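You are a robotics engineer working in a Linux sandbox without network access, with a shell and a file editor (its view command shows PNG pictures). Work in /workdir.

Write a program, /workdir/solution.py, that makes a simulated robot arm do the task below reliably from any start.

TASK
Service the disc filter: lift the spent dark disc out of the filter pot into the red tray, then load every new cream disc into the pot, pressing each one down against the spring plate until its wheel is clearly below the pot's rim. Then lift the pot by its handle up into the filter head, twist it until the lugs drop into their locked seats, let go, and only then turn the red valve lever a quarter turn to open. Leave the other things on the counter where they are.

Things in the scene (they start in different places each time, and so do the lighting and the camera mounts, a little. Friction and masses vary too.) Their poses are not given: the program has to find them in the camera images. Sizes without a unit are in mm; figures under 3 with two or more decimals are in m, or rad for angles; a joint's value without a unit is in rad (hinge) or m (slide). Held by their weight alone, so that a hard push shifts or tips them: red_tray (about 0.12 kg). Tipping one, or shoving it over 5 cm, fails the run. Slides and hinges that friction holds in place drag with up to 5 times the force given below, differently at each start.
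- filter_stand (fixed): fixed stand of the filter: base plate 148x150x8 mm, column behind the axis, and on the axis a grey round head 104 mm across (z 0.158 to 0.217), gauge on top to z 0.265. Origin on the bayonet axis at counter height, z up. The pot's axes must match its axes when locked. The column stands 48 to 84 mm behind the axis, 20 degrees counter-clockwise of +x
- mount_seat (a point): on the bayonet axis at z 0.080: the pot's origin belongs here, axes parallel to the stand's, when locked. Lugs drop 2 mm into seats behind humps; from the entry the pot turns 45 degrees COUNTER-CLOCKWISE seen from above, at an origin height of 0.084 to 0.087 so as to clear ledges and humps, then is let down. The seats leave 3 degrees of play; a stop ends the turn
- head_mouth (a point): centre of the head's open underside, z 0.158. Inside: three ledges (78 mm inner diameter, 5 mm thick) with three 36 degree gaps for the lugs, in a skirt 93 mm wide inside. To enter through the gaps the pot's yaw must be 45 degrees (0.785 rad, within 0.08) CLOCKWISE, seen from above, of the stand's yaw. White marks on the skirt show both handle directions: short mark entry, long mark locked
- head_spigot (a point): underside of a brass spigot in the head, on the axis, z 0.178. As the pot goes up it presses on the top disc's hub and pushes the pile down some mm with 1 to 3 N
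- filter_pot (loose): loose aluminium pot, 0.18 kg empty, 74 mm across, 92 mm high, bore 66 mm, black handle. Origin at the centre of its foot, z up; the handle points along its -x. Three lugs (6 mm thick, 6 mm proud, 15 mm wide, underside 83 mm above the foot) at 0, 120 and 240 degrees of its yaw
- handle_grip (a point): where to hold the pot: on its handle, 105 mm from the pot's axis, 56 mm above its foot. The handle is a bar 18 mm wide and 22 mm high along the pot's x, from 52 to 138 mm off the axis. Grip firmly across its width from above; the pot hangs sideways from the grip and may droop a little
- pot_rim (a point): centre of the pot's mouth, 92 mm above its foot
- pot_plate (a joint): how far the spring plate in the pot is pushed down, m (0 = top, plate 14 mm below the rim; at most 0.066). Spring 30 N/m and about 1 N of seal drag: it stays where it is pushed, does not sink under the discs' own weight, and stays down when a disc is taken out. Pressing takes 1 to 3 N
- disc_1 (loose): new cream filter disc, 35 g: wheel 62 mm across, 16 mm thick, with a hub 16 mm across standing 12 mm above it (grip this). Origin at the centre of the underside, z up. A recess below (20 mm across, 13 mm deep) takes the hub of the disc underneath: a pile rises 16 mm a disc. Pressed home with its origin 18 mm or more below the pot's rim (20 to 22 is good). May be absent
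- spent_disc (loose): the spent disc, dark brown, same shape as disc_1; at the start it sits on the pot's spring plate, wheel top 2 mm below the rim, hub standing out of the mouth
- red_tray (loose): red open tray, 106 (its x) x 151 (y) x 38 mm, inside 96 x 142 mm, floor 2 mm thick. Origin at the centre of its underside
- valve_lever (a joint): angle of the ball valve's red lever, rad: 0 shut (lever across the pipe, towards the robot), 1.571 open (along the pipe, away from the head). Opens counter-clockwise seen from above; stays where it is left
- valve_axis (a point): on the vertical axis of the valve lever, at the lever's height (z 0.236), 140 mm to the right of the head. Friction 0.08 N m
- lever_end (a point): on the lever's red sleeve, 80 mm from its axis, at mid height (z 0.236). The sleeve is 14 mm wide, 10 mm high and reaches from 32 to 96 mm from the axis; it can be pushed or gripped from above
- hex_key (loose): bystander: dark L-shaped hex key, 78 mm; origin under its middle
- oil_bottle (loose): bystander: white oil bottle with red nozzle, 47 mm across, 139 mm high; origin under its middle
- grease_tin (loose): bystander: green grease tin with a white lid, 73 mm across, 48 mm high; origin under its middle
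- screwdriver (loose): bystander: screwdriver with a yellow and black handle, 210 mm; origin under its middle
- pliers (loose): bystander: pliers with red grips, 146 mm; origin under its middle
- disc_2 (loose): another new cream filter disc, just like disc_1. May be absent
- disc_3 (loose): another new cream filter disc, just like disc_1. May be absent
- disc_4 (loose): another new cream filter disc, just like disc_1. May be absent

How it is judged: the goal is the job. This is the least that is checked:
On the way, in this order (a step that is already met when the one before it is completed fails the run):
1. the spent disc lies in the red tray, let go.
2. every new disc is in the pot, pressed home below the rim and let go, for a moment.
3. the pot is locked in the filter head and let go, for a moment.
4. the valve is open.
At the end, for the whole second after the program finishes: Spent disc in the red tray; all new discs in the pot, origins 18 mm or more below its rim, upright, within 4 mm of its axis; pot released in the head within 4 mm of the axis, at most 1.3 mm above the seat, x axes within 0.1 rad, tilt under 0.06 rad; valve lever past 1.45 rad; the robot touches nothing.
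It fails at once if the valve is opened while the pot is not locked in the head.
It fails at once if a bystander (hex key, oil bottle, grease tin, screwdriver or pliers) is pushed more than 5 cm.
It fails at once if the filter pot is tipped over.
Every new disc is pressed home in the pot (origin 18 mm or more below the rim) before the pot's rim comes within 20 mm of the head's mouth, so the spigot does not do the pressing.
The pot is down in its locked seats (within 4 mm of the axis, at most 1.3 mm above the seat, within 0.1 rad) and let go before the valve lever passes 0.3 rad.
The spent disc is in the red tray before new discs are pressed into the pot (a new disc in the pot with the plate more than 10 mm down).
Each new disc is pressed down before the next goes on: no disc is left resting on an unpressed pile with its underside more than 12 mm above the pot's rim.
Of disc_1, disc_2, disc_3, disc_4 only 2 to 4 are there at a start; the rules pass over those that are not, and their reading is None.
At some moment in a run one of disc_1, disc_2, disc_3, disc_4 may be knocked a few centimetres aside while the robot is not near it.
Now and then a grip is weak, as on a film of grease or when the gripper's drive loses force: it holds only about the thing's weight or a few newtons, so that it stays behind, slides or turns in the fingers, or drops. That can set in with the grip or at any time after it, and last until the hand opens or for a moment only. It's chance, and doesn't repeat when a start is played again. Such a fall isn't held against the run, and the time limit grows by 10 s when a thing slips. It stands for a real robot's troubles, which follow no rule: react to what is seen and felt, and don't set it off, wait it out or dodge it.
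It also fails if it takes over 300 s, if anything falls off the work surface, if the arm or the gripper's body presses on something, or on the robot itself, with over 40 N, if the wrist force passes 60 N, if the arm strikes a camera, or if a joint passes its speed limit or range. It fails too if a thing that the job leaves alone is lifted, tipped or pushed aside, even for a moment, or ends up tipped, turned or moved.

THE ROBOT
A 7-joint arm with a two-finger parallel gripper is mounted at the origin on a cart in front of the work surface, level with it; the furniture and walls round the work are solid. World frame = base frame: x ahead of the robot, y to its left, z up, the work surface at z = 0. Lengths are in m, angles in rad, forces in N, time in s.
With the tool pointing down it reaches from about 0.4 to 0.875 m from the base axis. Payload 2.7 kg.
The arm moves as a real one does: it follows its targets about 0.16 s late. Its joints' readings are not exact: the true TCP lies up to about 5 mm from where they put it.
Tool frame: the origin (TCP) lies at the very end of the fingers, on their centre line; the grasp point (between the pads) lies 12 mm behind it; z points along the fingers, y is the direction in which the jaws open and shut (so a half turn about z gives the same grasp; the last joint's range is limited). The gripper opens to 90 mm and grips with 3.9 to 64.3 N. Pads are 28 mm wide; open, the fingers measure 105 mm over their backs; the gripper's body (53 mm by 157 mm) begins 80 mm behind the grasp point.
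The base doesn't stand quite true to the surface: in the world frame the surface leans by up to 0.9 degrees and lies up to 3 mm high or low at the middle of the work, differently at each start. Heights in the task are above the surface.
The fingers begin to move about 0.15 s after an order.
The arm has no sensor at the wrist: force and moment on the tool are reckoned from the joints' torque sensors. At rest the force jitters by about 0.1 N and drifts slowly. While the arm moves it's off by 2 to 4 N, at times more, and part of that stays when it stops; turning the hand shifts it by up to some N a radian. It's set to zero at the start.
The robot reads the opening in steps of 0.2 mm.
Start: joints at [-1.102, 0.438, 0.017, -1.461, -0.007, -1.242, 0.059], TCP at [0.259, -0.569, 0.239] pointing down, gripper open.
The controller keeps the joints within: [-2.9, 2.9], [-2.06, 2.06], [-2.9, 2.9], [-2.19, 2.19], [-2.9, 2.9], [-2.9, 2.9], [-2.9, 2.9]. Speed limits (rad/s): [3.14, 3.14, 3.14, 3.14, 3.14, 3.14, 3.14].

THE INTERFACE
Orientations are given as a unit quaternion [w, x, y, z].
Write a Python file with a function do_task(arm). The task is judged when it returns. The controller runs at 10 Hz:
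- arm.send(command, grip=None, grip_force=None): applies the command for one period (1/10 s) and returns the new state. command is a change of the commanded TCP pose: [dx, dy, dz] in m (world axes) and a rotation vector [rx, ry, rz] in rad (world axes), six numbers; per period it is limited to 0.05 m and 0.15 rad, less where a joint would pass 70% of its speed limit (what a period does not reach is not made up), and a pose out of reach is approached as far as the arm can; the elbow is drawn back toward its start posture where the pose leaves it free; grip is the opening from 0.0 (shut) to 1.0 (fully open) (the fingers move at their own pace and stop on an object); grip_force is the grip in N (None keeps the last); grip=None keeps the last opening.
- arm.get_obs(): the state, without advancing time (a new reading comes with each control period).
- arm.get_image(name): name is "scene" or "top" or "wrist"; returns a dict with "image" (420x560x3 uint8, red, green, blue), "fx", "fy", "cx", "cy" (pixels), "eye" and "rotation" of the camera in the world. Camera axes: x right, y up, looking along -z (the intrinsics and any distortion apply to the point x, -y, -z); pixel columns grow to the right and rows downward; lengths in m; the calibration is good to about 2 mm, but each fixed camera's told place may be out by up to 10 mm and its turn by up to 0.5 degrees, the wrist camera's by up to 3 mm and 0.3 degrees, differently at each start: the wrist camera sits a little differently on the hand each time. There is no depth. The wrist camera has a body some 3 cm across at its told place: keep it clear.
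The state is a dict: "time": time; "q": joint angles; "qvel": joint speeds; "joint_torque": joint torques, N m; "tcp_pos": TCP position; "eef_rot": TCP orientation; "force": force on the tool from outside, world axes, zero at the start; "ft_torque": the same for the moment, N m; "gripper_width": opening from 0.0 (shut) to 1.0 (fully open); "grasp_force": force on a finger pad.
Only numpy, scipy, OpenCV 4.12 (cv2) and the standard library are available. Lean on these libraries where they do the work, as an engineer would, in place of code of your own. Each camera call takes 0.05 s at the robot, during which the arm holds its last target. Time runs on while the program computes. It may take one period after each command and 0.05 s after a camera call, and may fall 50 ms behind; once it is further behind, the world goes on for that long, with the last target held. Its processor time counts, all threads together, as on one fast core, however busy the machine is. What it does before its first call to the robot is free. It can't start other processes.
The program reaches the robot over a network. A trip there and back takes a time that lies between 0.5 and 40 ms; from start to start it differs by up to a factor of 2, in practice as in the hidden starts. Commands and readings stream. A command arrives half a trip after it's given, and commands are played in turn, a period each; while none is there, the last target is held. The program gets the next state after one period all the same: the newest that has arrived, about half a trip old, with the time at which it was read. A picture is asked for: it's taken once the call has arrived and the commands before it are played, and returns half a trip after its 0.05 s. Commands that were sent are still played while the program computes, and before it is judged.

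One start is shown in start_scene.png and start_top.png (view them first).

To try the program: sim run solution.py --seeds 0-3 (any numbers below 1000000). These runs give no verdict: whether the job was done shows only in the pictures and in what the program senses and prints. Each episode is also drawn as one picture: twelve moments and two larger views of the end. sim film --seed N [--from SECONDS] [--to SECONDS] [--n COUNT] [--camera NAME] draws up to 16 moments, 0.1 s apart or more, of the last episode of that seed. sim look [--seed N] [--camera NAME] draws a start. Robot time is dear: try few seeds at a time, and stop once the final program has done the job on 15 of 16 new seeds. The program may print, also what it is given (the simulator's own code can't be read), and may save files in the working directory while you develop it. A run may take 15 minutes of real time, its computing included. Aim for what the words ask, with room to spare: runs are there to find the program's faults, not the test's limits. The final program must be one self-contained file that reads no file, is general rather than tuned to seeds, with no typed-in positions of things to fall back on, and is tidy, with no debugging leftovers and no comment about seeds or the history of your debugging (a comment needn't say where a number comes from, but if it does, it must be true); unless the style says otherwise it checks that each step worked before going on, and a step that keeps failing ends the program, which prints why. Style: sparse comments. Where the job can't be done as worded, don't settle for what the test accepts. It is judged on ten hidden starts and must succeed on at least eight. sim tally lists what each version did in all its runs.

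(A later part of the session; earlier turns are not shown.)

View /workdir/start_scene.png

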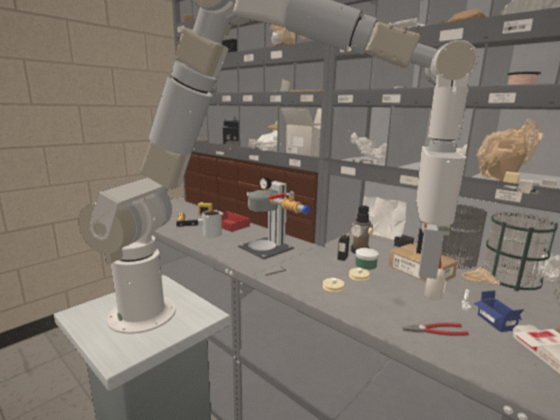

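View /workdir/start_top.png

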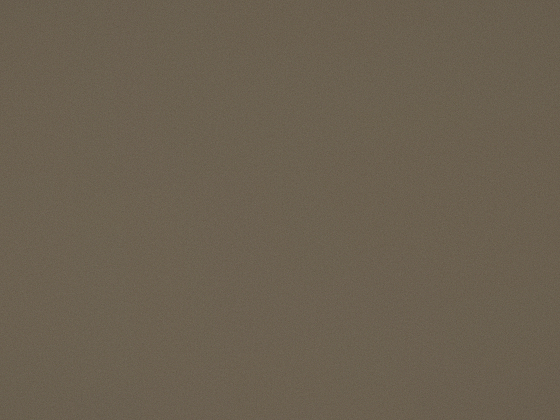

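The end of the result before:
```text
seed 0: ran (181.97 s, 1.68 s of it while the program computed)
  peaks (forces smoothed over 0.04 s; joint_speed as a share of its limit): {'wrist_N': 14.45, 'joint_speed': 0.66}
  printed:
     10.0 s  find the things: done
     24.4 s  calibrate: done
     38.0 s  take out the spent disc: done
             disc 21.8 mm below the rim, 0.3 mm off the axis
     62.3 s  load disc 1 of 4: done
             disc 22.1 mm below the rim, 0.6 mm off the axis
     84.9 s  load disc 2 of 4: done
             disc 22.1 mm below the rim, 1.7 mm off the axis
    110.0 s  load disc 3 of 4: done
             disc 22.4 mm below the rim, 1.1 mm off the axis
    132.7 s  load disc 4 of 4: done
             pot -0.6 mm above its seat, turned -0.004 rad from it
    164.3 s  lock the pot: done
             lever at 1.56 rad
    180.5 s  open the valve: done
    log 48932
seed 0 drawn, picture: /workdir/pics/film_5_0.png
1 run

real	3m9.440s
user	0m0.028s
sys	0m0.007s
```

View /workdir/pics/film_5_0.png

```bash
cd /workdir; python3 - <<'E'
import sys;sys.path[:0]=['/workdir/dev','/workdir']
from an import *
L=load(48932)
for f in L['fits']: print(f[0],f[1],f[2],show(f[4]),round(f[5],2))
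for i,(a,b,ok,k) in enumerate(L['feels']):
    S=L['steps'][a:b];f0=L['steps'][a-1][2]['force']
    print(i,a,b,ok,k,round(S[0][2]['time'],1),'maxdf',round(max(norm(s[2]['force']-f0) for s in S),1),'lat',round(max(norm(difference(s[1],s[0])[:2]) for s in S)*1e3,1))
for i in (5,11,12,13):
    a,b,_,_=L['feels'][i];print(i);steps(L,a-3,b+4)
vs=views(L)
mont([overlay(v,None,None,s=1) for v in vs[-15:]],n=4)
E
```

View /workdir/m.png

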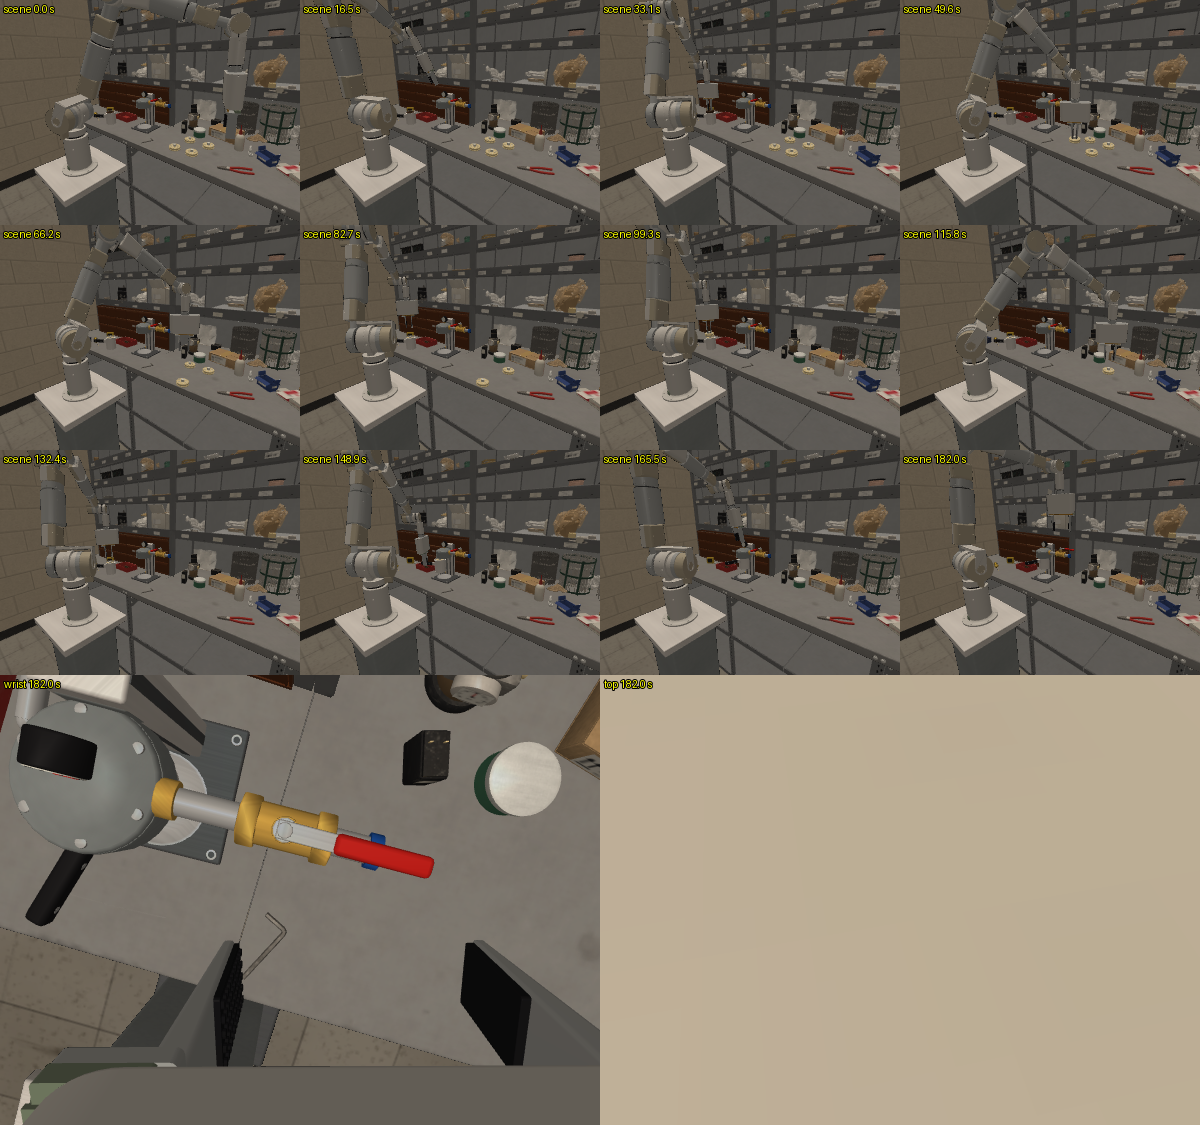

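```text
6 stand_model [1, 2, 3, 4, 5] [523.59  78.55   6.37   7.9    0.39   0.05] 0.79
6 stand_model [1, 2, 3, 4, 5] [ 409.55 -203.34    2.73   25.07   16.73   -3.09] 0.32
6 stand_model [1, 2, 3, 4, 5] [523.61  78.55   6.37   7.9    0.37   0.05] 0.79
6 stand_model [1, 2, 3, 4, 5] [ 411.43 -213.74    8.75  -18.19   13.93   -3.08] 0.32
6 pot_model [1, 2, 3, 4, 5] [422.74 164.55  -0.15  20.1   24.65   2.53] 0.05
6 pot_model [1, 2, 3, 4, 5] [577.13  53.52  -3.13  -3.78  -2.66  -0.64] 0.15
6 pot_model [1, 2, 3, 4, 5] [348.1  516.39   4.2   -7.21   7.95   2.09] 0.47
6 pot_model [1, 2, 3, 4, 5] [443.32 350.66   7.58   3.69  -2.53  -1.05] 0.97
6 pot_model [1, 2, 3, 4, 5] [348.1  516.38   4.18  -7.13   7.66   2.09] 0.47
6 pot_model [1, 2, 3, 4, 5] [443.33 350.66   7.58   3.68  -2.54  -1.05] 0.97
6 model [1] [ 414.2  -245.71    3.43    8.07    4.25   -0.  ] 1.0
6 model [1] [ 543.61 -264.94    2.4     9.96    2.86   -0.  ] 1.0
6 model [1] [ 543.15 -379.78    0.17    5.38    6.31    0.  ] 1.0
6 model [1] [ 420.66 -345.61    0.78   10.57    0.94   -0.  ] 1.0
6 model [2] [ 543.69 -379.86    1.63    8.61    7.02   -0.  ] 1.0
6 model [2] [ 421.67 -346.12    1.74    7.47    4.46    0.  ] 1.0
6 model [2] [ 544.49 -265.57    1.49    9.13    4.01    0.  ] 1.0
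6 model [3] [ 416.37 -246.5     3.78    8.21    2.75    0.01] 0.99
12 stand_model [6, 7, 8, 3, 4] [528.15  78.08   4.52   8.99  -4.87   0.05] 0.99
12 pot_model [9, 10, 11, 4, 5] [446.99 352.13   6.46   9.59  -1.38  -1.05] 0.97
14 hub_model [12, 13] [446.92 351.5   80.74   9.59  -1.38  -1.05] 1.0
17 model [15, 16] [ 418.68 -247.55    1.34    7.53   -0.42    0.01] 1.0
18 model [17] [399.92 292.16 129.49  14.95  -1.34   0.9 ] 1.0
18 model [17] [399.91 292.14 129.41  15.2   -1.55   0.9 ] 1.0
18 pot_model [17] [445.49 350.54   6.51   9.25  -1.37  -1.07] 1.0
20 pot_model [18, 19] [445.47 350.61   6.51   9.31  -1.16  -1.07] 1.0
20 hub_model [18, 19] [445.29 349.68  76.68   9.31  -1.16  -1.07] 1.0
22 model [20, 21] [ 548.08 -267.87    1.32    7.62    0.25    0.  ] 1.0
23 model [22] [398.36 290.68 129.75  15.59  -2.38   0.9 ] 0.98
23 model [22] [398.35 290.65 129.65  15.71  -2.52   0.9 ] 0.98
23 pot_model [22] [445.49 350.55   6.52   9.1   -1.26  -1.07] 1.0
25 pot_model [23, 24] [445.45 350.59   6.53   9.26  -1.    -1.07] 0.99
25 hub_model [23, 24] [444.95 349.48  76.42   9.26  -1.    -1.07] 1.0
27 model [25, 26] [ 354.83 -337.02    0.74    7.02    0.28    0.  ] 1.0
28 model [27] [398.64 289.98 129.52  14.95   1.09   0.9 ] 0.98
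28 model [27] [398.63 289.95 129.42  15.26   0.82   0.9 ] 0.98
28 pot_model [27] [445.47 350.52   6.54   9.03  -1.08  -1.07] 1.0
30 pot_model [28, 29] [445.21 350.74   6.55   9.02  -0.75  -1.07] 0.99
30 hub_model [28, 29] [443.51 350.38  76.41   9.02  -0.75  -1.07] 1.0
32 model [30, 31] [ 546.68 -382.8     0.46    7.35   -0.07    0.  ] 1.0
33 model [32] [396.69 289.5  128.95   9.65   2.1    0.9 ] 1.0
33 model [32] [396.68 289.48 128.86  10.14   1.68   0.9 ] 1.0
33 pot_model [32] [445.23 350.64   6.56   8.74  -0.96  -1.07] 1.0
35 pot_model [33, 34] [445.21 350.71   6.53   8.66  -0.68  -1.07] 0.99
35 hub_model [33, 34] [444.36 349.37  76.16   8.66  -0.68  -1.07] 1.0
37 pot_model [35, 36] [445.02 350.6    6.51   6.86   1.01  -1.07] 1.0
38 about_grip [37] [394.17 441.97  73.39   8.82   2.27  -1.06] 0.98
39 about_grip [38] [397.86 292.03  80.65   7.24  -3.69  -1.09] 0.99
40 about_grip [39] [450.56 222.87 109.21   7.38  -5.11  -1.09] 0.98
43 handle_model [41, 42] [528.36  77.81  83.96   9.54  -3.73  -0.3 ] 0.89
0 285 297 True {'speed': 0.022, 'limit': 9} 30.9 maxdf 2.0 lat 0.4
1 330 339 True {'speed': 0.025, 'limit': 9} 35.4 maxdf 2.4 lat 1.0
2 440 452 True {'speed': 0.022, 'limit': 9} 46.7 maxdf 2.6 lat 0.9
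3 532 558 True {'speed': 0.016, 'limit': 12} 56.0 maxdf 2.8 lat 2.4
4 661 673 True {'speed': 0.022, 'limit': 9} 69.3 maxdf 1.8 lat 0.3
5 752 778 True {'speed': 0.016, 'limit': 12} 78.5 maxdf 2.4 lat 2.5
6 897 909 True {'speed': 0.022, 'limit': 9} 93.5 maxdf 4.1 lat 0.8
7 997 1023 True {'speed': 0.016, 'limit': 12} 103.6 maxdf 4.0 lat 3.1
8 1128 1140 True {'speed': 0.022, 'limit': 9} 117.1 maxdf 2.3 lat 0.4
9 1219 1245 True {'speed': 0.016, 'limit': 12} 126.3 maxdf 3.4 lat 1.9
10 1360 1369 True {'speed': 0.025, 'limit': 12} 140.8 maxdf 1.8 lat 0.4
11 1469 1496 True {'speed': 0.016, 'limit': 12} 152.0 maxdf 2.0 lat 2.1
12 1499 1527 True {'speed': 0.035, 'limit': 22} 155.0 maxdf 12.4 lat 7.7
13 1530 1545 False {'speed': 0.008, 'limit': 8} 158.1 maxdf 8.7 lat 1.4
14 1652 1668 True {'speed': 0.04, 'limit': 12} 170.6 maxdf 3.0 lat 1.6
15 1674 1712 True {'speed': 0.035, 'limit': 25} 172.8 maxdf 14.5 lat 7.4
5
78.2 [445.4 349.2 129.5] [ 0.4 -0.4  0.4 -1.2 -1.   0.4] [-8.2 -7.4 -0.3] [-1.25  1.39  0.53] 14.9 30 [-0.1  0.4 -0.8]
78.3 [445.4 349.2 129.5] [ 0.3 -0.2  0.3 -0.8 -0.6  0.2] [-7.7 -7.4 -0.9] [-1.28  1.31  0.51] 14.9 30 [-0.3  0.5 -0.9]
78.4 [445.4 349.2 129.5] [ 0.2 -0.1  0.2 -0.3 -0.3  0. ] [-8.  -7.1 -0.8] [-1.21  1.36  0.51] 14.9 30 [-0.4  0.6 -1. ]
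78.5 [445.4 349.2 129.1] [ 0.   0.1  0.4  0.1  0.1 -0.2] [-8.7 -7.4 -1. ] [-1.28  1.47  0.56] 14.9 30 [-0.4  0.6 -1. ]
78.6 [445.4 349.2 127.9] [-0.   0.2  1.4  0.4  0.3 -0.2] [-8.6 -7.7 -1. ] [-1.31  1.41  0.55] 14.9 30 [-0.4  0.6 -1. ]
78.7 [445.4 349.2 126.4] [-0.   0.2  2.3  0.7  0.2 -0.3] [-9.  -7.  -0.6] [-1.22  1.52  0.55] 14.9 30 [-0.4  0.6 -1. ]
78.8 [445.4 349.2 124.8] [ 0.2  0.4  2.9  1.1 -0.1 -0.3] [-8.7 -7.3 -0.6] [-1.24  1.46  0.55] 14.9 30 [-0.4  0.5 -1. ]
78.9 [445.4 349.3 123.2] [ 0.5  0.7  3.3  1.6 -0.6 -0.4] [-8.8 -6.5 -0.7] [-1.12  1.51  0.54] 14.9 30 [-0.4  0.4 -1. ]
79.0 [445.4 349.3 121.7] [ 0.9  1.   3.6  2.2 -1.3 -0.4] [-9.  -7.1 -0.1] [-1.18  1.51  0.55] 14.9 30 [-0.5  0.2 -1. ]
79.1 [445.4 349.3 120.1] [ 1.4  1.3  4.   3.  -2.2 -0.4] [-8.7 -6.8 -0.5] [-1.16  1.47  0.54] 14.9 30 [-0.8 -0.  -1. ]
79.2 [445.4 349.3 118.5] [ 1.9  1.7  4.5  4.  -3.3 -0.4] [-8.6 -6.8  0.1] [-1.16  1.48  0.55] 14.9 30 [-1.1 -0.4 -1. ]
79.3 [445.4 349.3 117. ] [ 1.   0.9  4.   3.1 -2.2 -0.4] [-7.9 -8.1 -1.2] [-1.43  1.31  0.54] 14.9 30 [-1.6 -0.8 -1. ]
79.4 [445.4 349.3 115.4] [-0.2 -0.2  3.4  1.9 -0.9 -0.4] [-6.8 -7.2 -0.2] [-1.19  1.17  0.47] 14.9 30 [-1.8 -0.9 -1. ]
79.5 [445.4 349.3 113.8] [-0.9 -0.8  3.1  1.3 -0.2 -0.4] [-6.3 -7.9 -0.4] [-1.34  1.06  0.47] 14.9 30 [-1.8 -0.8 -1. ]
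79.6 [445.4 349.4 112.3] [-1.3 -1.   3.   1.1  0.1 -0.4] [-7.3 -7.7  0.1] [-1.28  1.26  0.51] 14.9 30 [-1.6 -0.7 -1. ]
79.7 [445.4 349.4 110.7] [-1.3 -1.   2.9  0.9  0.2 -0.3] [-7.7 -8.2  0.5] [-1.34  1.33  0.53] 14.9 30 [-1.2 -0.4 -1. ]
79.8 [445.4 349.4 109.1] [-1.1 -0.9  2.8  0.8  0.3 -0.3] [-7.4 -8.6 -0. ] [-1.46  1.26  0.54] 14.9 30 [-0.9 -0.2 -1. ]
79.9 [445.4 349.4 107.5] [-0.9 -0.7  2.8  0.7  0.5 -0.3] [-8.4 -8.   0.4] [-1.37  1.43  0.54] 14.9 30 [-0.6  0.1 -1. ]
80.0 [445.4 349.4 106. ] [-0.6 -0.5  2.9  0.7  0.4 -0.3] [-8.  -8.3 -0.2] [-1.45  1.33  0.53] 14.9 30 [-0.4  0.2 -1. ]
80.1 [445.4 349.4 104.4] [-0.3 -0.3  2.9  0.7  0.4 -0.4] [-7.2 -7.9 -0.2] [-1.36  1.18  0.48] 14.9 30 [-0.2  0.4 -1. ]
80.2 [445.4 349.4 102.8] [-0.  -0.1  2.9  0.9  0.2 -0.4] [-8.4 -8.   0.2] [-1.4   1.42  0.54] 14.9 30 [-0.2  0.4 -1. ]
80.3 [445.4 349.5 101.3] [ 0.3  0.2  3.   1.2 -0.1 -0.4] [-8.6 -7.6  0.7] [-1.33  1.45  0.54] 14.9 30 [-0.2  0.4 -1. ]
80.4 [445.4 349.5  99.7] [ 0.2  0.2  2.9  1.1 -0.  -0.3] [-6.3 -7.4  0.9] [-1.26  1.05  0.48] 14.9 30 [-0.2  0.4 -1. ]
80.5 [445.4 349.5  98.1] [ 0.2  0.1  2.8  1.   0.1 -0.3] [-7.  -7.8  0.9] [-1.3   1.15  0.51] 14.9 30 [-0.3  0.3 -1. ]
80.6 [445.4 349.5  96.6] [ 0.1  0.1  2.8  0.9  0.2 -0.3] [-7.4 -7.  -0.2] [-1.26  1.16  0.51] 14.9 30 [-0.3  0.3 -1. ]
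80.7 [445.4 349.5  95.4] [ 0.  -0.   2.4  0.8  0.3 -0.3] [-7.7 -7.   0.2] [-1.23  1.24  0.52] 14.9 30 [-0.4  0.3 -1. ]
80.8 [445.4 349.5  95. ] [-0.1 -0.1  1.4  0.7  0.4 -0.3] [-8.  -6.9  0.2] [-1.21  1.31  0.54] 14.9 30 [-0.4  0.3 -1. ]
80.9 [445.4 349.5  95. ] [-0.1 -0.1  0.4  0.6  0.5 -0.3] [-8.4 -7.3  0.3] [-1.27  1.38  0.57] 14.9 30 [-0.4  0.3 -1. ]
81.0 [445.4 349.5  95. ] [-0.2 -0.1 -0.   0.6  0.6 -0.3] [-8.1 -7.4  0.4] [-1.26  1.34  0.56] 14.9 30 [-0.3  0.3 -1. ]
81.1 [445.4 349.5  95. ] [-0.2 -0.2 -0.2  0.5  0.7 -0.3] [-8.5 -7.5  0.3] [-1.32  1.37  0.57] 14.9 30 [-0.3  0.3 -1. ]
81.2 [445.4 349.5  95. ] [-0.4 -0.3 -0.3  0.4  0.9 -0.4] [-8.6 -7.5  0.2] [-1.29  1.42  0.57] 15.4 5 [-0.3  0.3 -1. ]
81.3 [445.4 349.5  95. ] [-0.6 -0.4 -0.5  0.1  1.4 -0.4] [-8.6 -6.8 -0.2] [-1.19  1.46  0.54] 24.3 0 [-0.3  0.3 -1. ]
81.4 [445.4 349.5  95. ] [-0.6 -0.5 -0.6 -0.1  1.5 -0.4] [-8.6 -6.6 -0.3] [-1.13  1.46  0.52] 31.1 0 [-0.3  0.3 -1. ]
11
151.7 [479.5 169.3  96.7] [-0.6 -1.2  0.5 -0.5 -0.9 -0.9] [-0.9  0.8 -6.2] [0.54 0.54 0.04] 17.8 64 [-0.7 -0.4 -0.7]
151.8 [479.5 169.3  96.7] [-0.5 -1.4  0.5 -0.6 -1.  -1.4] [-1.   0.8 -6. ] [0.55 0.53 0.04] 17.8 64 [-0.5 -0.  -0.9]
151.9 [479.5 169.3  96.7] [-0.4 -1.6  0.5 -0.7 -1.  -1.8] [-0.8  1.3 -5.9] [0.61 0.5  0.07] 17.8 64 [-0.3  0.5 -1.1]
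152.0 [479.5 169.3  97.1] [-0.7 -1.9  0.1 -1.1 -0.2 -2.3] [-0.9  0.5 -5.7] [0.52 0.51 0.04] 17.8 64 [-0.2  1.  -1.3]
152.1 [479.5 169.3  98.2] [-1.2 -1.1 -1.2 -0.9  1.3 -0.8] [-0.9  0.4 -4.5] [0.47 0.45 0.02] 17.8 64 [-0.   1.5 -1.4]
152.2 [479.5 169.2  99.8] [-2.  -0.5 -2.8 -1.2  3.3  0.1] [-1.3  0.5 -5.7] [0.51 0.52 0.03] 17.8 64 [ 0.3  1.8 -1.4]
152.3 [479.5 169.2 101.3] [-1.5  0.2 -3.6 -1.1  3.7  0.3] [-1.6  1.1 -5. ] [0.58 0.54 0.06] 17.8 64 [ 0.8  2.  -1.4]
152.4 [479.5 169.2 102.9] [-0.4  1.  -3.9 -1.   3.4  0.7] [-1.1  1.7 -5.2] [0.7  0.49 0.07] 17.8 64 [ 1.2  1.9 -1.4]
152.5 [479.5 169.2 104.4] [ 0.3  1.3 -4.4 -1.9  3.8  1.5] [-1.2  1.5 -5.4] [0.65 0.56 0.08] 17.8 64 [ 1.3  1.7 -1.4]
152.6 [479.5 169.2 105.9] [ 0.6  1.1 -5.2 -2.5  5.1  0.6] [-1.4  1.7 -6. ] [0.72 0.59 0.09] 17.8 64 [ 1.2  1.4 -1.4]
152.7 [479.5 169.2 107.5] [ 0.8  0.9 -5.1 -2.1  4.9 -0.2] [-1.6  1.6 -5.1] [0.69 0.58 0.08] 17.8 64 [ 1.1  1.1 -1.4]
152.8 [479.5 169.2 109. ] [ 1.1  0.6 -4.4 -1.9  3.5 -0.1] [-2.2  1.2 -5.2] [0.62 0.69 0.07] 17.8 64 [ 0.9  0.9 -1.4]
152.9 [479.5 169.1 110.6] [ 1.1  0.5 -3.8 -1.3  2.5 -0.3] [-0.9  0.4 -4.4] [0.45 0.43 0.  ] 17.8 64 [ 0.6  0.7 -1.4]
153.0 [479.5 169.1 112.1] [ 1.   0.4 -3.5 -0.9  2.1  0.3] [-0.3  0.7 -5.1] [0.53 0.37 0.04] 17.8 64 [ 0.3  0.6 -1.4]
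153.1 [479.5 169.1 113.7] [ 0.8  0.3 -3.4 -0.7  1.9  0.6] [-0.  -0.4 -5. ] [ 0.34  0.33 -0.01] 17.8 64 [ 0.1  0.5 -1.4]
153.2 [479.5 169.1 115.2] [ 0.5  0.2 -3.4 -0.6  1.8  0.8] [-0.7 -0.1 -5.6] [ 0.36  0.46 -0.02] 17.8 64 [-0.1  0.5 -1.4]
153.3 [479.4 169.1 116.7] [ 0.3  0.2 -3.3 -0.6  1.8  0.9] [-0.9  0.1 -6.3] [ 0.41  0.49 -0.01] 17.8 64 [-0.2  0.4 -1.4]
153.4 [479.4 169.1 118.3] [ 0.1  0.1 -3.3 -0.6  1.8  1. ] [-1.8  0.5 -5.2] [0.52 0.6  0.03] 17.8 64 [-0.3  0.4 -1.4]
153.5 [479.4 169.1 119.8] [ 0.   0.1 -3.3 -0.6  1.8  1.1] [-1.1  1.7 -5. ] [0.68 0.5  0.08] 17.8 64 [-0.3  0.3 -1.4]
153.6 [479.4 169.  121.4] [-0.1  0.  -3.3 -0.6  1.8  1.2] [-1.6  1.9 -5.7] [0.7  0.61 0.08] 17.8 64 [-0.3  0.3 -1.4]
153.7 [479.4 169.  122.9] [-0.1  0.  -3.3 -0.6  1.8  1.2] [-0.9  0.4 -5.5] [0.48 0.49 0.02] 17.8 64 [-0.3  0.3 -1.4]
153.8 [479.4 169.  124.5] [-0.1 -0.  -3.3 -0.6  1.8  1.3] [-1.1  0.3 -5.5] [0.46 0.51 0.02] 17.8 64 [-0.3  0.3 -1.4]
153.9 [479.4 169.  126. ] [-0.1 -0.  -3.3 -0.6  1.8  1.3] [-0.5  0.2 -4.7] [0.44 0.38 0.01] 17.8 64 [-0.2  0.4 -1.4]
154.0 [479.4 169.  127.5] [-0.   0.  -3.3 -0.6  1.8  1.4] [-1.2  1.2 -4.3] [0.62 0.47 0.06] 17.8 64 [-0.2  0.4 -1.4]
154.1 [479.4 169.  129.1] [-0.   0.  -3.3 -0.6  1.8  1.5] [-0.7  0.9 -4.3] [0.58 0.39 0.06] 17.8 64 [-0.2  0.4 -1.4]
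154.2 [479.4 169.  130.6] [-0.1  0.  -3.4 -0.5  2.   1.5] [-0.8  0.8 -5.4] [0.66 0.46 0.06] 17.8 64 [-0.2  0.4 -1.4]
154.3 [479.4 168.9 131.8] [-0.2  0.1 -3.2 -0.4  2.3  1.4] [ 0.1  0.1 -7. ] [0.58 0.42 0.04] 17.8 64 [-0.2  0.4 -1.4]
154.4 [479.4 168.9 132.2] [-0.2  0.1 -2.2 -0.2  2.3  1.1] [-0.   0.7 -7.5] [0.66 0.45 0.07] 17.8 64 [-0.1  0.4 -1.4]
154.5 [479.4 168.9 132.2] [-0.1  0.  -1.1 -0.6  2.2  1.7] [-0.2  1.5 -6.6] [0.8  0.45 0.06] 17.8 64 [-0.1  0.3 -1.4]
154.6 [479.4 168.9 132.2] [-0.1  0.  -0.7 -0.6  2.2  1.8] [-0.4  2.3 -7. ] [0.96 0.48 0.1 ] 17.8 64 [-0.   0.3 -1.4]
154.7 [479.4 168.9 132.2] [-0.1 -0.  -0.6 -0.6  2.2  1.5] [-0.2  2.7 -7. ] [1.01 0.48 0.11] 17.8 64 [-0.   0.3 -1.4]
154.8 [479.4 168.9 132.2] [ 0.  -0.  -0.6 -0.6  2.1  1.4] [-0.4  2.8 -7.3] [1.01 0.49 0.1 ] 17.8 64 [-0.   0.3 -1.4]
154.9 [479.4 168.9 132.2] [ 0.1 -0.  -0.6 -0.7  2.   1.3] [-0.3  2.9 -7.1] [1.05 0.48 0.12] 17.8 64 [-0.   0.3 -1.4]
155.0 [478.6 168.5 132.2] [ 0.9  0.4 -0.5 -0.6  1.9 -7. ] [-0.6  2.7 -7.5] [1.02 0.57 0.11] 17.8 64 [-0.   0.3 -1.4]
12
154.7 [479.4 168.9 132.2] [-0.1 -0.  -0.6 -0.6  2.2  1.5] [-0.2  2.7 -7. ] [1.01 0.48 0.11] 17.8 64 [-0.   0.3 -1.4]
154.8 [479.4 168.9 132.2] [ 0.  -0.  -0.6 -0.6  2.1  1.4] [-0.4  2.8 -7.3] [1.01 0.49 0.1 ] 17.8 64 [-0.   0.3 -1.4]
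154.9 [479.4 168.9 132.2] [ 0.1 -0.  -0.6 -0.7  2.   1.3] [-0.3  2.9 -7.1] [1.05 0.48 0.12] 17.8 64 [-0.   0.3 -1.4]
155.0 [478.6 168.5 132.2] [ 0.9  0.4 -0.5 -0.6  1.9 -7. ] [-0.6  2.7 -7.5] [1.02 0.57 0.11] 17.8 64 [-0.   0.3 -1.4]
155.1 [476.4 167.3 132.1] [  3.3   1.6  -0.1  -0.3   1.6 -29.8] [-0.6  2.3 -7.3] [0.96 0.54 0.08] 17.8 64 [-0.1  0.3 -1.3]
155.2 [473.5 165.6 132.1] [  6.6   3.3   1.4   0.4   0.3 -49.4] [-2.4  1.3 -6.3] [ 0.76  0.91 -0.22] 17.8 64 [-0.1  0.4 -1.2]
155.3 [470.6 163.7 132.1] [  6.9   3.5   1.6  -0.6   1.7 -56.7] [ 0.3 -0.2 -5.5] [ 0.46  0.33 -0.11] 17.8 64 [-0.1  0.5 -1.6]
155.4 [467.8 161.8 132.1] [  6.7   3.7   1.1  -0.3   0.8 -58.5] [-0.4 -0.2 -4.7] [ 0.35  0.4  -0.06] 17.8 64 [-0.2  0.6 -1.9]
155.5 [465.1 159.8 132. ] [  6.2   4.1   0.5   0.1   0.7 -58.7] [ 0.   1.3 -5.7] [0.58 0.38 0.07] 17.8 64 [-0.3  0.7 -2.2]
155.6 [462.4 157.7 132. ] [  5.9   4.4   0.2   0.1   0.8 -58.9] [ 0.7  1.2 -3.5] [0.56 0.16 0.05] 17.8 64 [-0.3  0.8 -2.3]
155.7 [459.8 155.6 132. ] [  5.7   4.6  -0.    0.1   0.8 -59. ] [-0.6  2.8 -4.5] [0.81 0.43 0.14] 17.8 64 [-0.3  0.8 -2.4]
155.8 [457.2 153.3 131.9] [  5.6   4.8  -0.1   0.    0.8 -59. ] [-0.5  1.1 -5. ] [0.53 0.45 0.05] 17.8 64 [-0.3  0.8 -2.3]
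155.9 [454.8 151.  131.9] [  5.4   5.   -0.2   0.1   0.8 -59. ] [-1.6  0.3 -4.1] [0.4  0.63 0.03] 17.8 64 [-0.3  0.8 -2.3]
156.0 [452.4 148.5 131.9] [  5.3   5.1  -0.1   0.1   0.7 -58.9] [-3.5 -0.5 -5.4] [0.21 0.99 0.01] 17.8 64 [-0.3  0.8 -2.2]
156.1 [450.1 146.1 131.8] [  5.1   5.3  -0.1   0.1   0.6 -58.9] [-3.6  0.4 -5.6] [0.35 1.07 0.07] 17.8 64 [-0.3  0.8 -2.2]
156.2 [447.9 143.5 131.8] [  5.    5.4  -0.    0.1   0.6 -58.9] [-3.7 -0.4 -4.6] [0.24 1.02 0.04] 17.8 64 [-0.3  0.8 -2.1]
156.3 [445.7 140.8 131.8] [  4.8   5.5   0.    0.1   0.6 -58.8] [-4.   0.8 -2.8] [0.44 1.01 0.11] 17.8 64 [-0.3  0.8 -2.1]
156.4 [443.7 138.1 131.7] [  4.6   5.6   0.1   0.    0.5 -58.8] [-3.6  0.5 -3. ] [0.38 0.96 0.09] 17.8 64 [-0.3  0.8 -2.1]
156.5 [441.7 135.4 131.7] [  4.5   5.7   0.1  -0.3   0.4 -58.5] [-4.2  1.1 -5.1] [0.43 1.21 0.15] 17.8 64 [-0.4  0.8 -2.1]
156.6 [439.9 132.5 131.7] [  4.3   5.6   0.2  -0.7   0.2 -58. ] [-3.8 -0.4 -3.6] [0.2  1.05 0.07] 17.8 64 [-0.4  0.9 -2.1]
156.7 [438.1 129.6 131.6] [  4.2   5.6   0.2  -1.4  -0.1 -57.3] [-4.9 -0.  -4.8] [0.22 1.31 0.13] 17.8 64 [-0.5  0.9 -2.1]
156.8 [436.4 126.7 131.6] [  4.2   5.5   0.3  -2.3  -0.5 -56.4] [-6.4  0.9 -3.5] [0.39 1.5  0.22] 17.8 64 [-0.6  1.  -2.2]
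156.9 [434.8 123.7 131.6] [  4.1   5.3   0.3  -3.4  -1.  -55.4] [-5.5  0.  -3.5] [0.22 1.36 0.15] 17.8 64 [-0.8  1.1 -2.2]
157.0 [433.4 120.6 131.5] [  4.    5.1   0.4  -4.7  -1.6 -54.1] [-4.3  1.4 -5.3] [0.37 1.25 0.19] 17.8 64 [-1.   1.3 -2.3]
157.1 [432.  117.5 131.5] [  3.7   5.1   0.3  -5.3  -1.7 -53.6] [-4.2  0.2 -5. ] [0.16 1.21 0.13] 17.8 64 [-1.3  1.4 -2.3]
157.2 [430.7 114.3 131.5] [  3.2   5.4   0.3  -5.2  -1.7 -53.5] [-4.6  0.9 -3.7] [0.31 1.23 0.18] 17.8 64 [-1.5  1.6 -2.4]
157.3 [429.5 111.2 131.4] [  2.7   5.7   0.2  -5.1  -1.6 -53.1] [-6.4  0.5 -6.1] [0.2  1.64 0.24] 17.8 64 [-1.5  1.6 -2.5]
157.4 [428.7 108.7 131.4] [  2.1   5.4   0.1  -5.   -1.5 -44.5] [-5.1  0.3 -4.3] [0.17 1.36 0.18] 17.8 64 [-1.5  1.7 -2.5]
157.5 [428.4 107.9 131.4] [  1.1   3.6  -0.   -5.3  -1.3 -23.6] [-6.1 -1.8 -3. ] [-0.13  1.5   0.06] 17.8 64 [-1.5  1.7 -2.5]
157.6 [428.4 107.9 131.4] [ 0.   2.3 -0.3 -4.3 -0.9 -5.7] [-4.9 -5.1 -3.5] [-0.81  1.23 -0.36] 17.8 64 [-1.5  1.7 -2.5]
157.7 [428.4 107.9 131.4] [-0.2  1.8 -0.6 -3.8 -1.   2.3] [-4.2 -7.2 -1.1] [-1.14  0.95 -0.64] 17.8 64 [-1.3  1.6 -2.4]
157.8 [428.4 107.9 131.4] [-0.3  1.3 -0.6 -3.3 -0.6  5.2] [-5.1 -6.  -1.7] [-0.92  1.17 -0.41] 17.8 64 [-1.1  1.6 -2.3]
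157.9 [428.4 107.9 131.4] [-0.5  1.  -0.6 -2.6 -0.2  6. ] [-6.  -3.7 -2.3] [-0.54  1.37 -0.17] 17.8 64 [-1.1  1.6 -2.3]
158.0 [428.4 107.9 131.4] [-0.7  1.  -0.7 -0.4  0.1  4.2] [-6.3 -1.5 -2.8] [-0.12  1.52  0.14] 17.8 64 [-1.1  1.6 -2.3]
158.1 [428.4 107.9 131.2] [-0.8  1.  -0.5  0.5 -0.4  3. ] [-6.4 -1.4 -3.1] [-0.08  1.52  0.18] 17.8 64 [-1.1  1.6 -2.3]
13
157.8 [428.4 107.9 131.4] [-0.3  1.3 -0.6 -3.3 -0.6  5.2] [-5.1 -6.  -1.7] [-0.92  1.17 -0.41] 17.8 64 [-1.1  1.6 -2.3]
157.9 [428.4 107.9 131.4] [-0.5  1.  -0.6 -2.6 -0.2  6. ] [-6.  -3.7 -2.3] [-0.54  1.37 -0.17] 17.8 64 [-1.1  1.6 -2.3]
158.0 [428.4 107.9 131.4] [-0.7  1.  -0.7 -0.4  0.1  4.2] [-6.3 -1.5 -2.8] [-0.12  1.52  0.14] 17.8 64 [-1.1  1.6 -2.3]
158.1 [428.4 107.9 131.2] [-0.8  1.  -0.5  0.5 -0.4  3. ] [-6.4 -1.4 -3.1] [-0.08  1.52  0.18] 17.8 64 [-1.1  1.6 -2.3]
158.2 [428.4 107.9 130.6] [-1.   0.9  0.1  0.8 -0.6  2.2] [-6.4 -1.3 -3.1] [-0.09  1.51  0.17] 17.8 64 [-0.9  1.3 -2.1]
158.3 [428.4 107.9 129.9] [-1.1  0.9  0.9  1.2 -1.2  1.9] [-6.8 -1.5 -3.4] [-0.12  1.59  0.18] 17.8 64 [-0.7  1.1 -2. ]
158.4 [428.4 107.9 129.1] [-1.   0.9  1.7  1.7 -2.   2. ] [-6.8 -1.1 -3.2] [-0.08  1.57  0.21] 17.8 64 [-0.4  0.8 -2. ]
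158.5 [428.4 107.9 128.4] [-0.9  0.8  1.3  1.5 -1.1  2.1] [-5.9 -2.  -4.4] [-0.23  1.5   0.16] 17.8 64 [-0.1  0.6 -2. ]
158.6 [428.4 107.9 127.6] [-0.8  0.5  0.7  0.8  0.3  1.9] [-6.  -0.8 -4.7] [-0.08  1.51  0.19] 17.8 64 [ 0.1  0.4 -2. ]
158.7 [428.4 107.9 126.9] [-0.7  0.1  0.2  0.3  1.3  1.6] [-6.4 -0.2 -4.1] [0.05 1.58 0.23] 17.8 64 [ 0.3  0.3 -2. ]
158.8 [428.4 107.9 126.1] [-0.5 -0.2 -0.   0.1  1.8  1.4] [-7.2  0.4 -4.2] [0.19 1.68 0.3 ] 17.8 64 [ 0.4  0.3 -2. ]
158.9 [428.4 107.9 125.6] [-0.  -0.3 -0.1 -0.2  1.2  1.5] [-8.2  0.7  1.5] [-0.02  1.44  0.26] 17.8 64 [ 0.4  0.3 -2. ]
159.0 [428.4 107.9 125.4] [ 0.4 -0.5 -0.3 -0.4  0.3  1.8] [-8.   0.2  4.1] [-0.24  1.19  0.18] 17.8 64 [ 0.4  0.4 -2. ]
159.1 [428.4 107.9 125.4] [ 0.8 -0.4 -0.4  0.1 -0.5  1.2] [-7.8 -0.4  4.8] [-0.47  1.08  0.15] 17.8 64 [ 0.3  0.5 -2. ]
159.2 [428.4 107.9 125.4] [ 0.9 -0.3 -0.5  0.3 -0.4  0.5] [-8.5 -1.1  5.5] [-0.63  1.1   0.1 ] 17.8 64 [ 0.1  0.6 -2. ]
159.3 [429.4 107.6 124.9] [-0.   0.   0.  -0.2 -0.1 -0.1] [-7.8 -1.3  5.4] [-0.65  1.01  0.11] 17.8 64 [-1.1  1.6 -2.3]
159.4 [429.4 107.7 124.9] [ 0.3  0.3 -0.1  0.3 -1.2  0.2] [-7.5 -1.8  5.4] [-0.74  0.95  0.04] 17.8 64 [-1.1  1.6 -2.3]
159.5 [429.7 107.9 124.9] [ 0.2  0.2 -0.1 -0.  -0.9  0.5] [-7.5 -2.   5.8] [-0.83  0.92  0.04] 17.8 64 [-1.1  1.6 -2.3]
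159.6 [429.7 107.9 124.9] [ 0.3  0.3 -0.2 -0.1 -1.4  0.6] [-7.6 -2.6  6.4] [-0.92  0.93 -0.02] 17.8 64 [-1.1  1.6 -2.3]
159.7 [429.7 107.9 124.9] [ 0.3  0.5 -0.3  0.2 -1.8  0.5] [-5.7 -1.5  0.9] [-0.2  1.1  0.2] 18.3 0 [-1.1  1.6 -2.3]
159.8 [429.7 107.9 124.9] [ 0.   1.5 -0.8  1.4 -1.   0.6] [-6.2 -0.6  0.3] [-0.09  1.1   0.21] 27.0 0 [-1.1  1.6 -2.3]
159.9 [429.7 107.9 124.9] [-0.2  1.9 -1.1  1.2 -0.4  1.9] [-6.8 -0.7  0.1] [-0.14  1.19  0.21] 38.8 0 [-1.1  1.6 -2.3]
```

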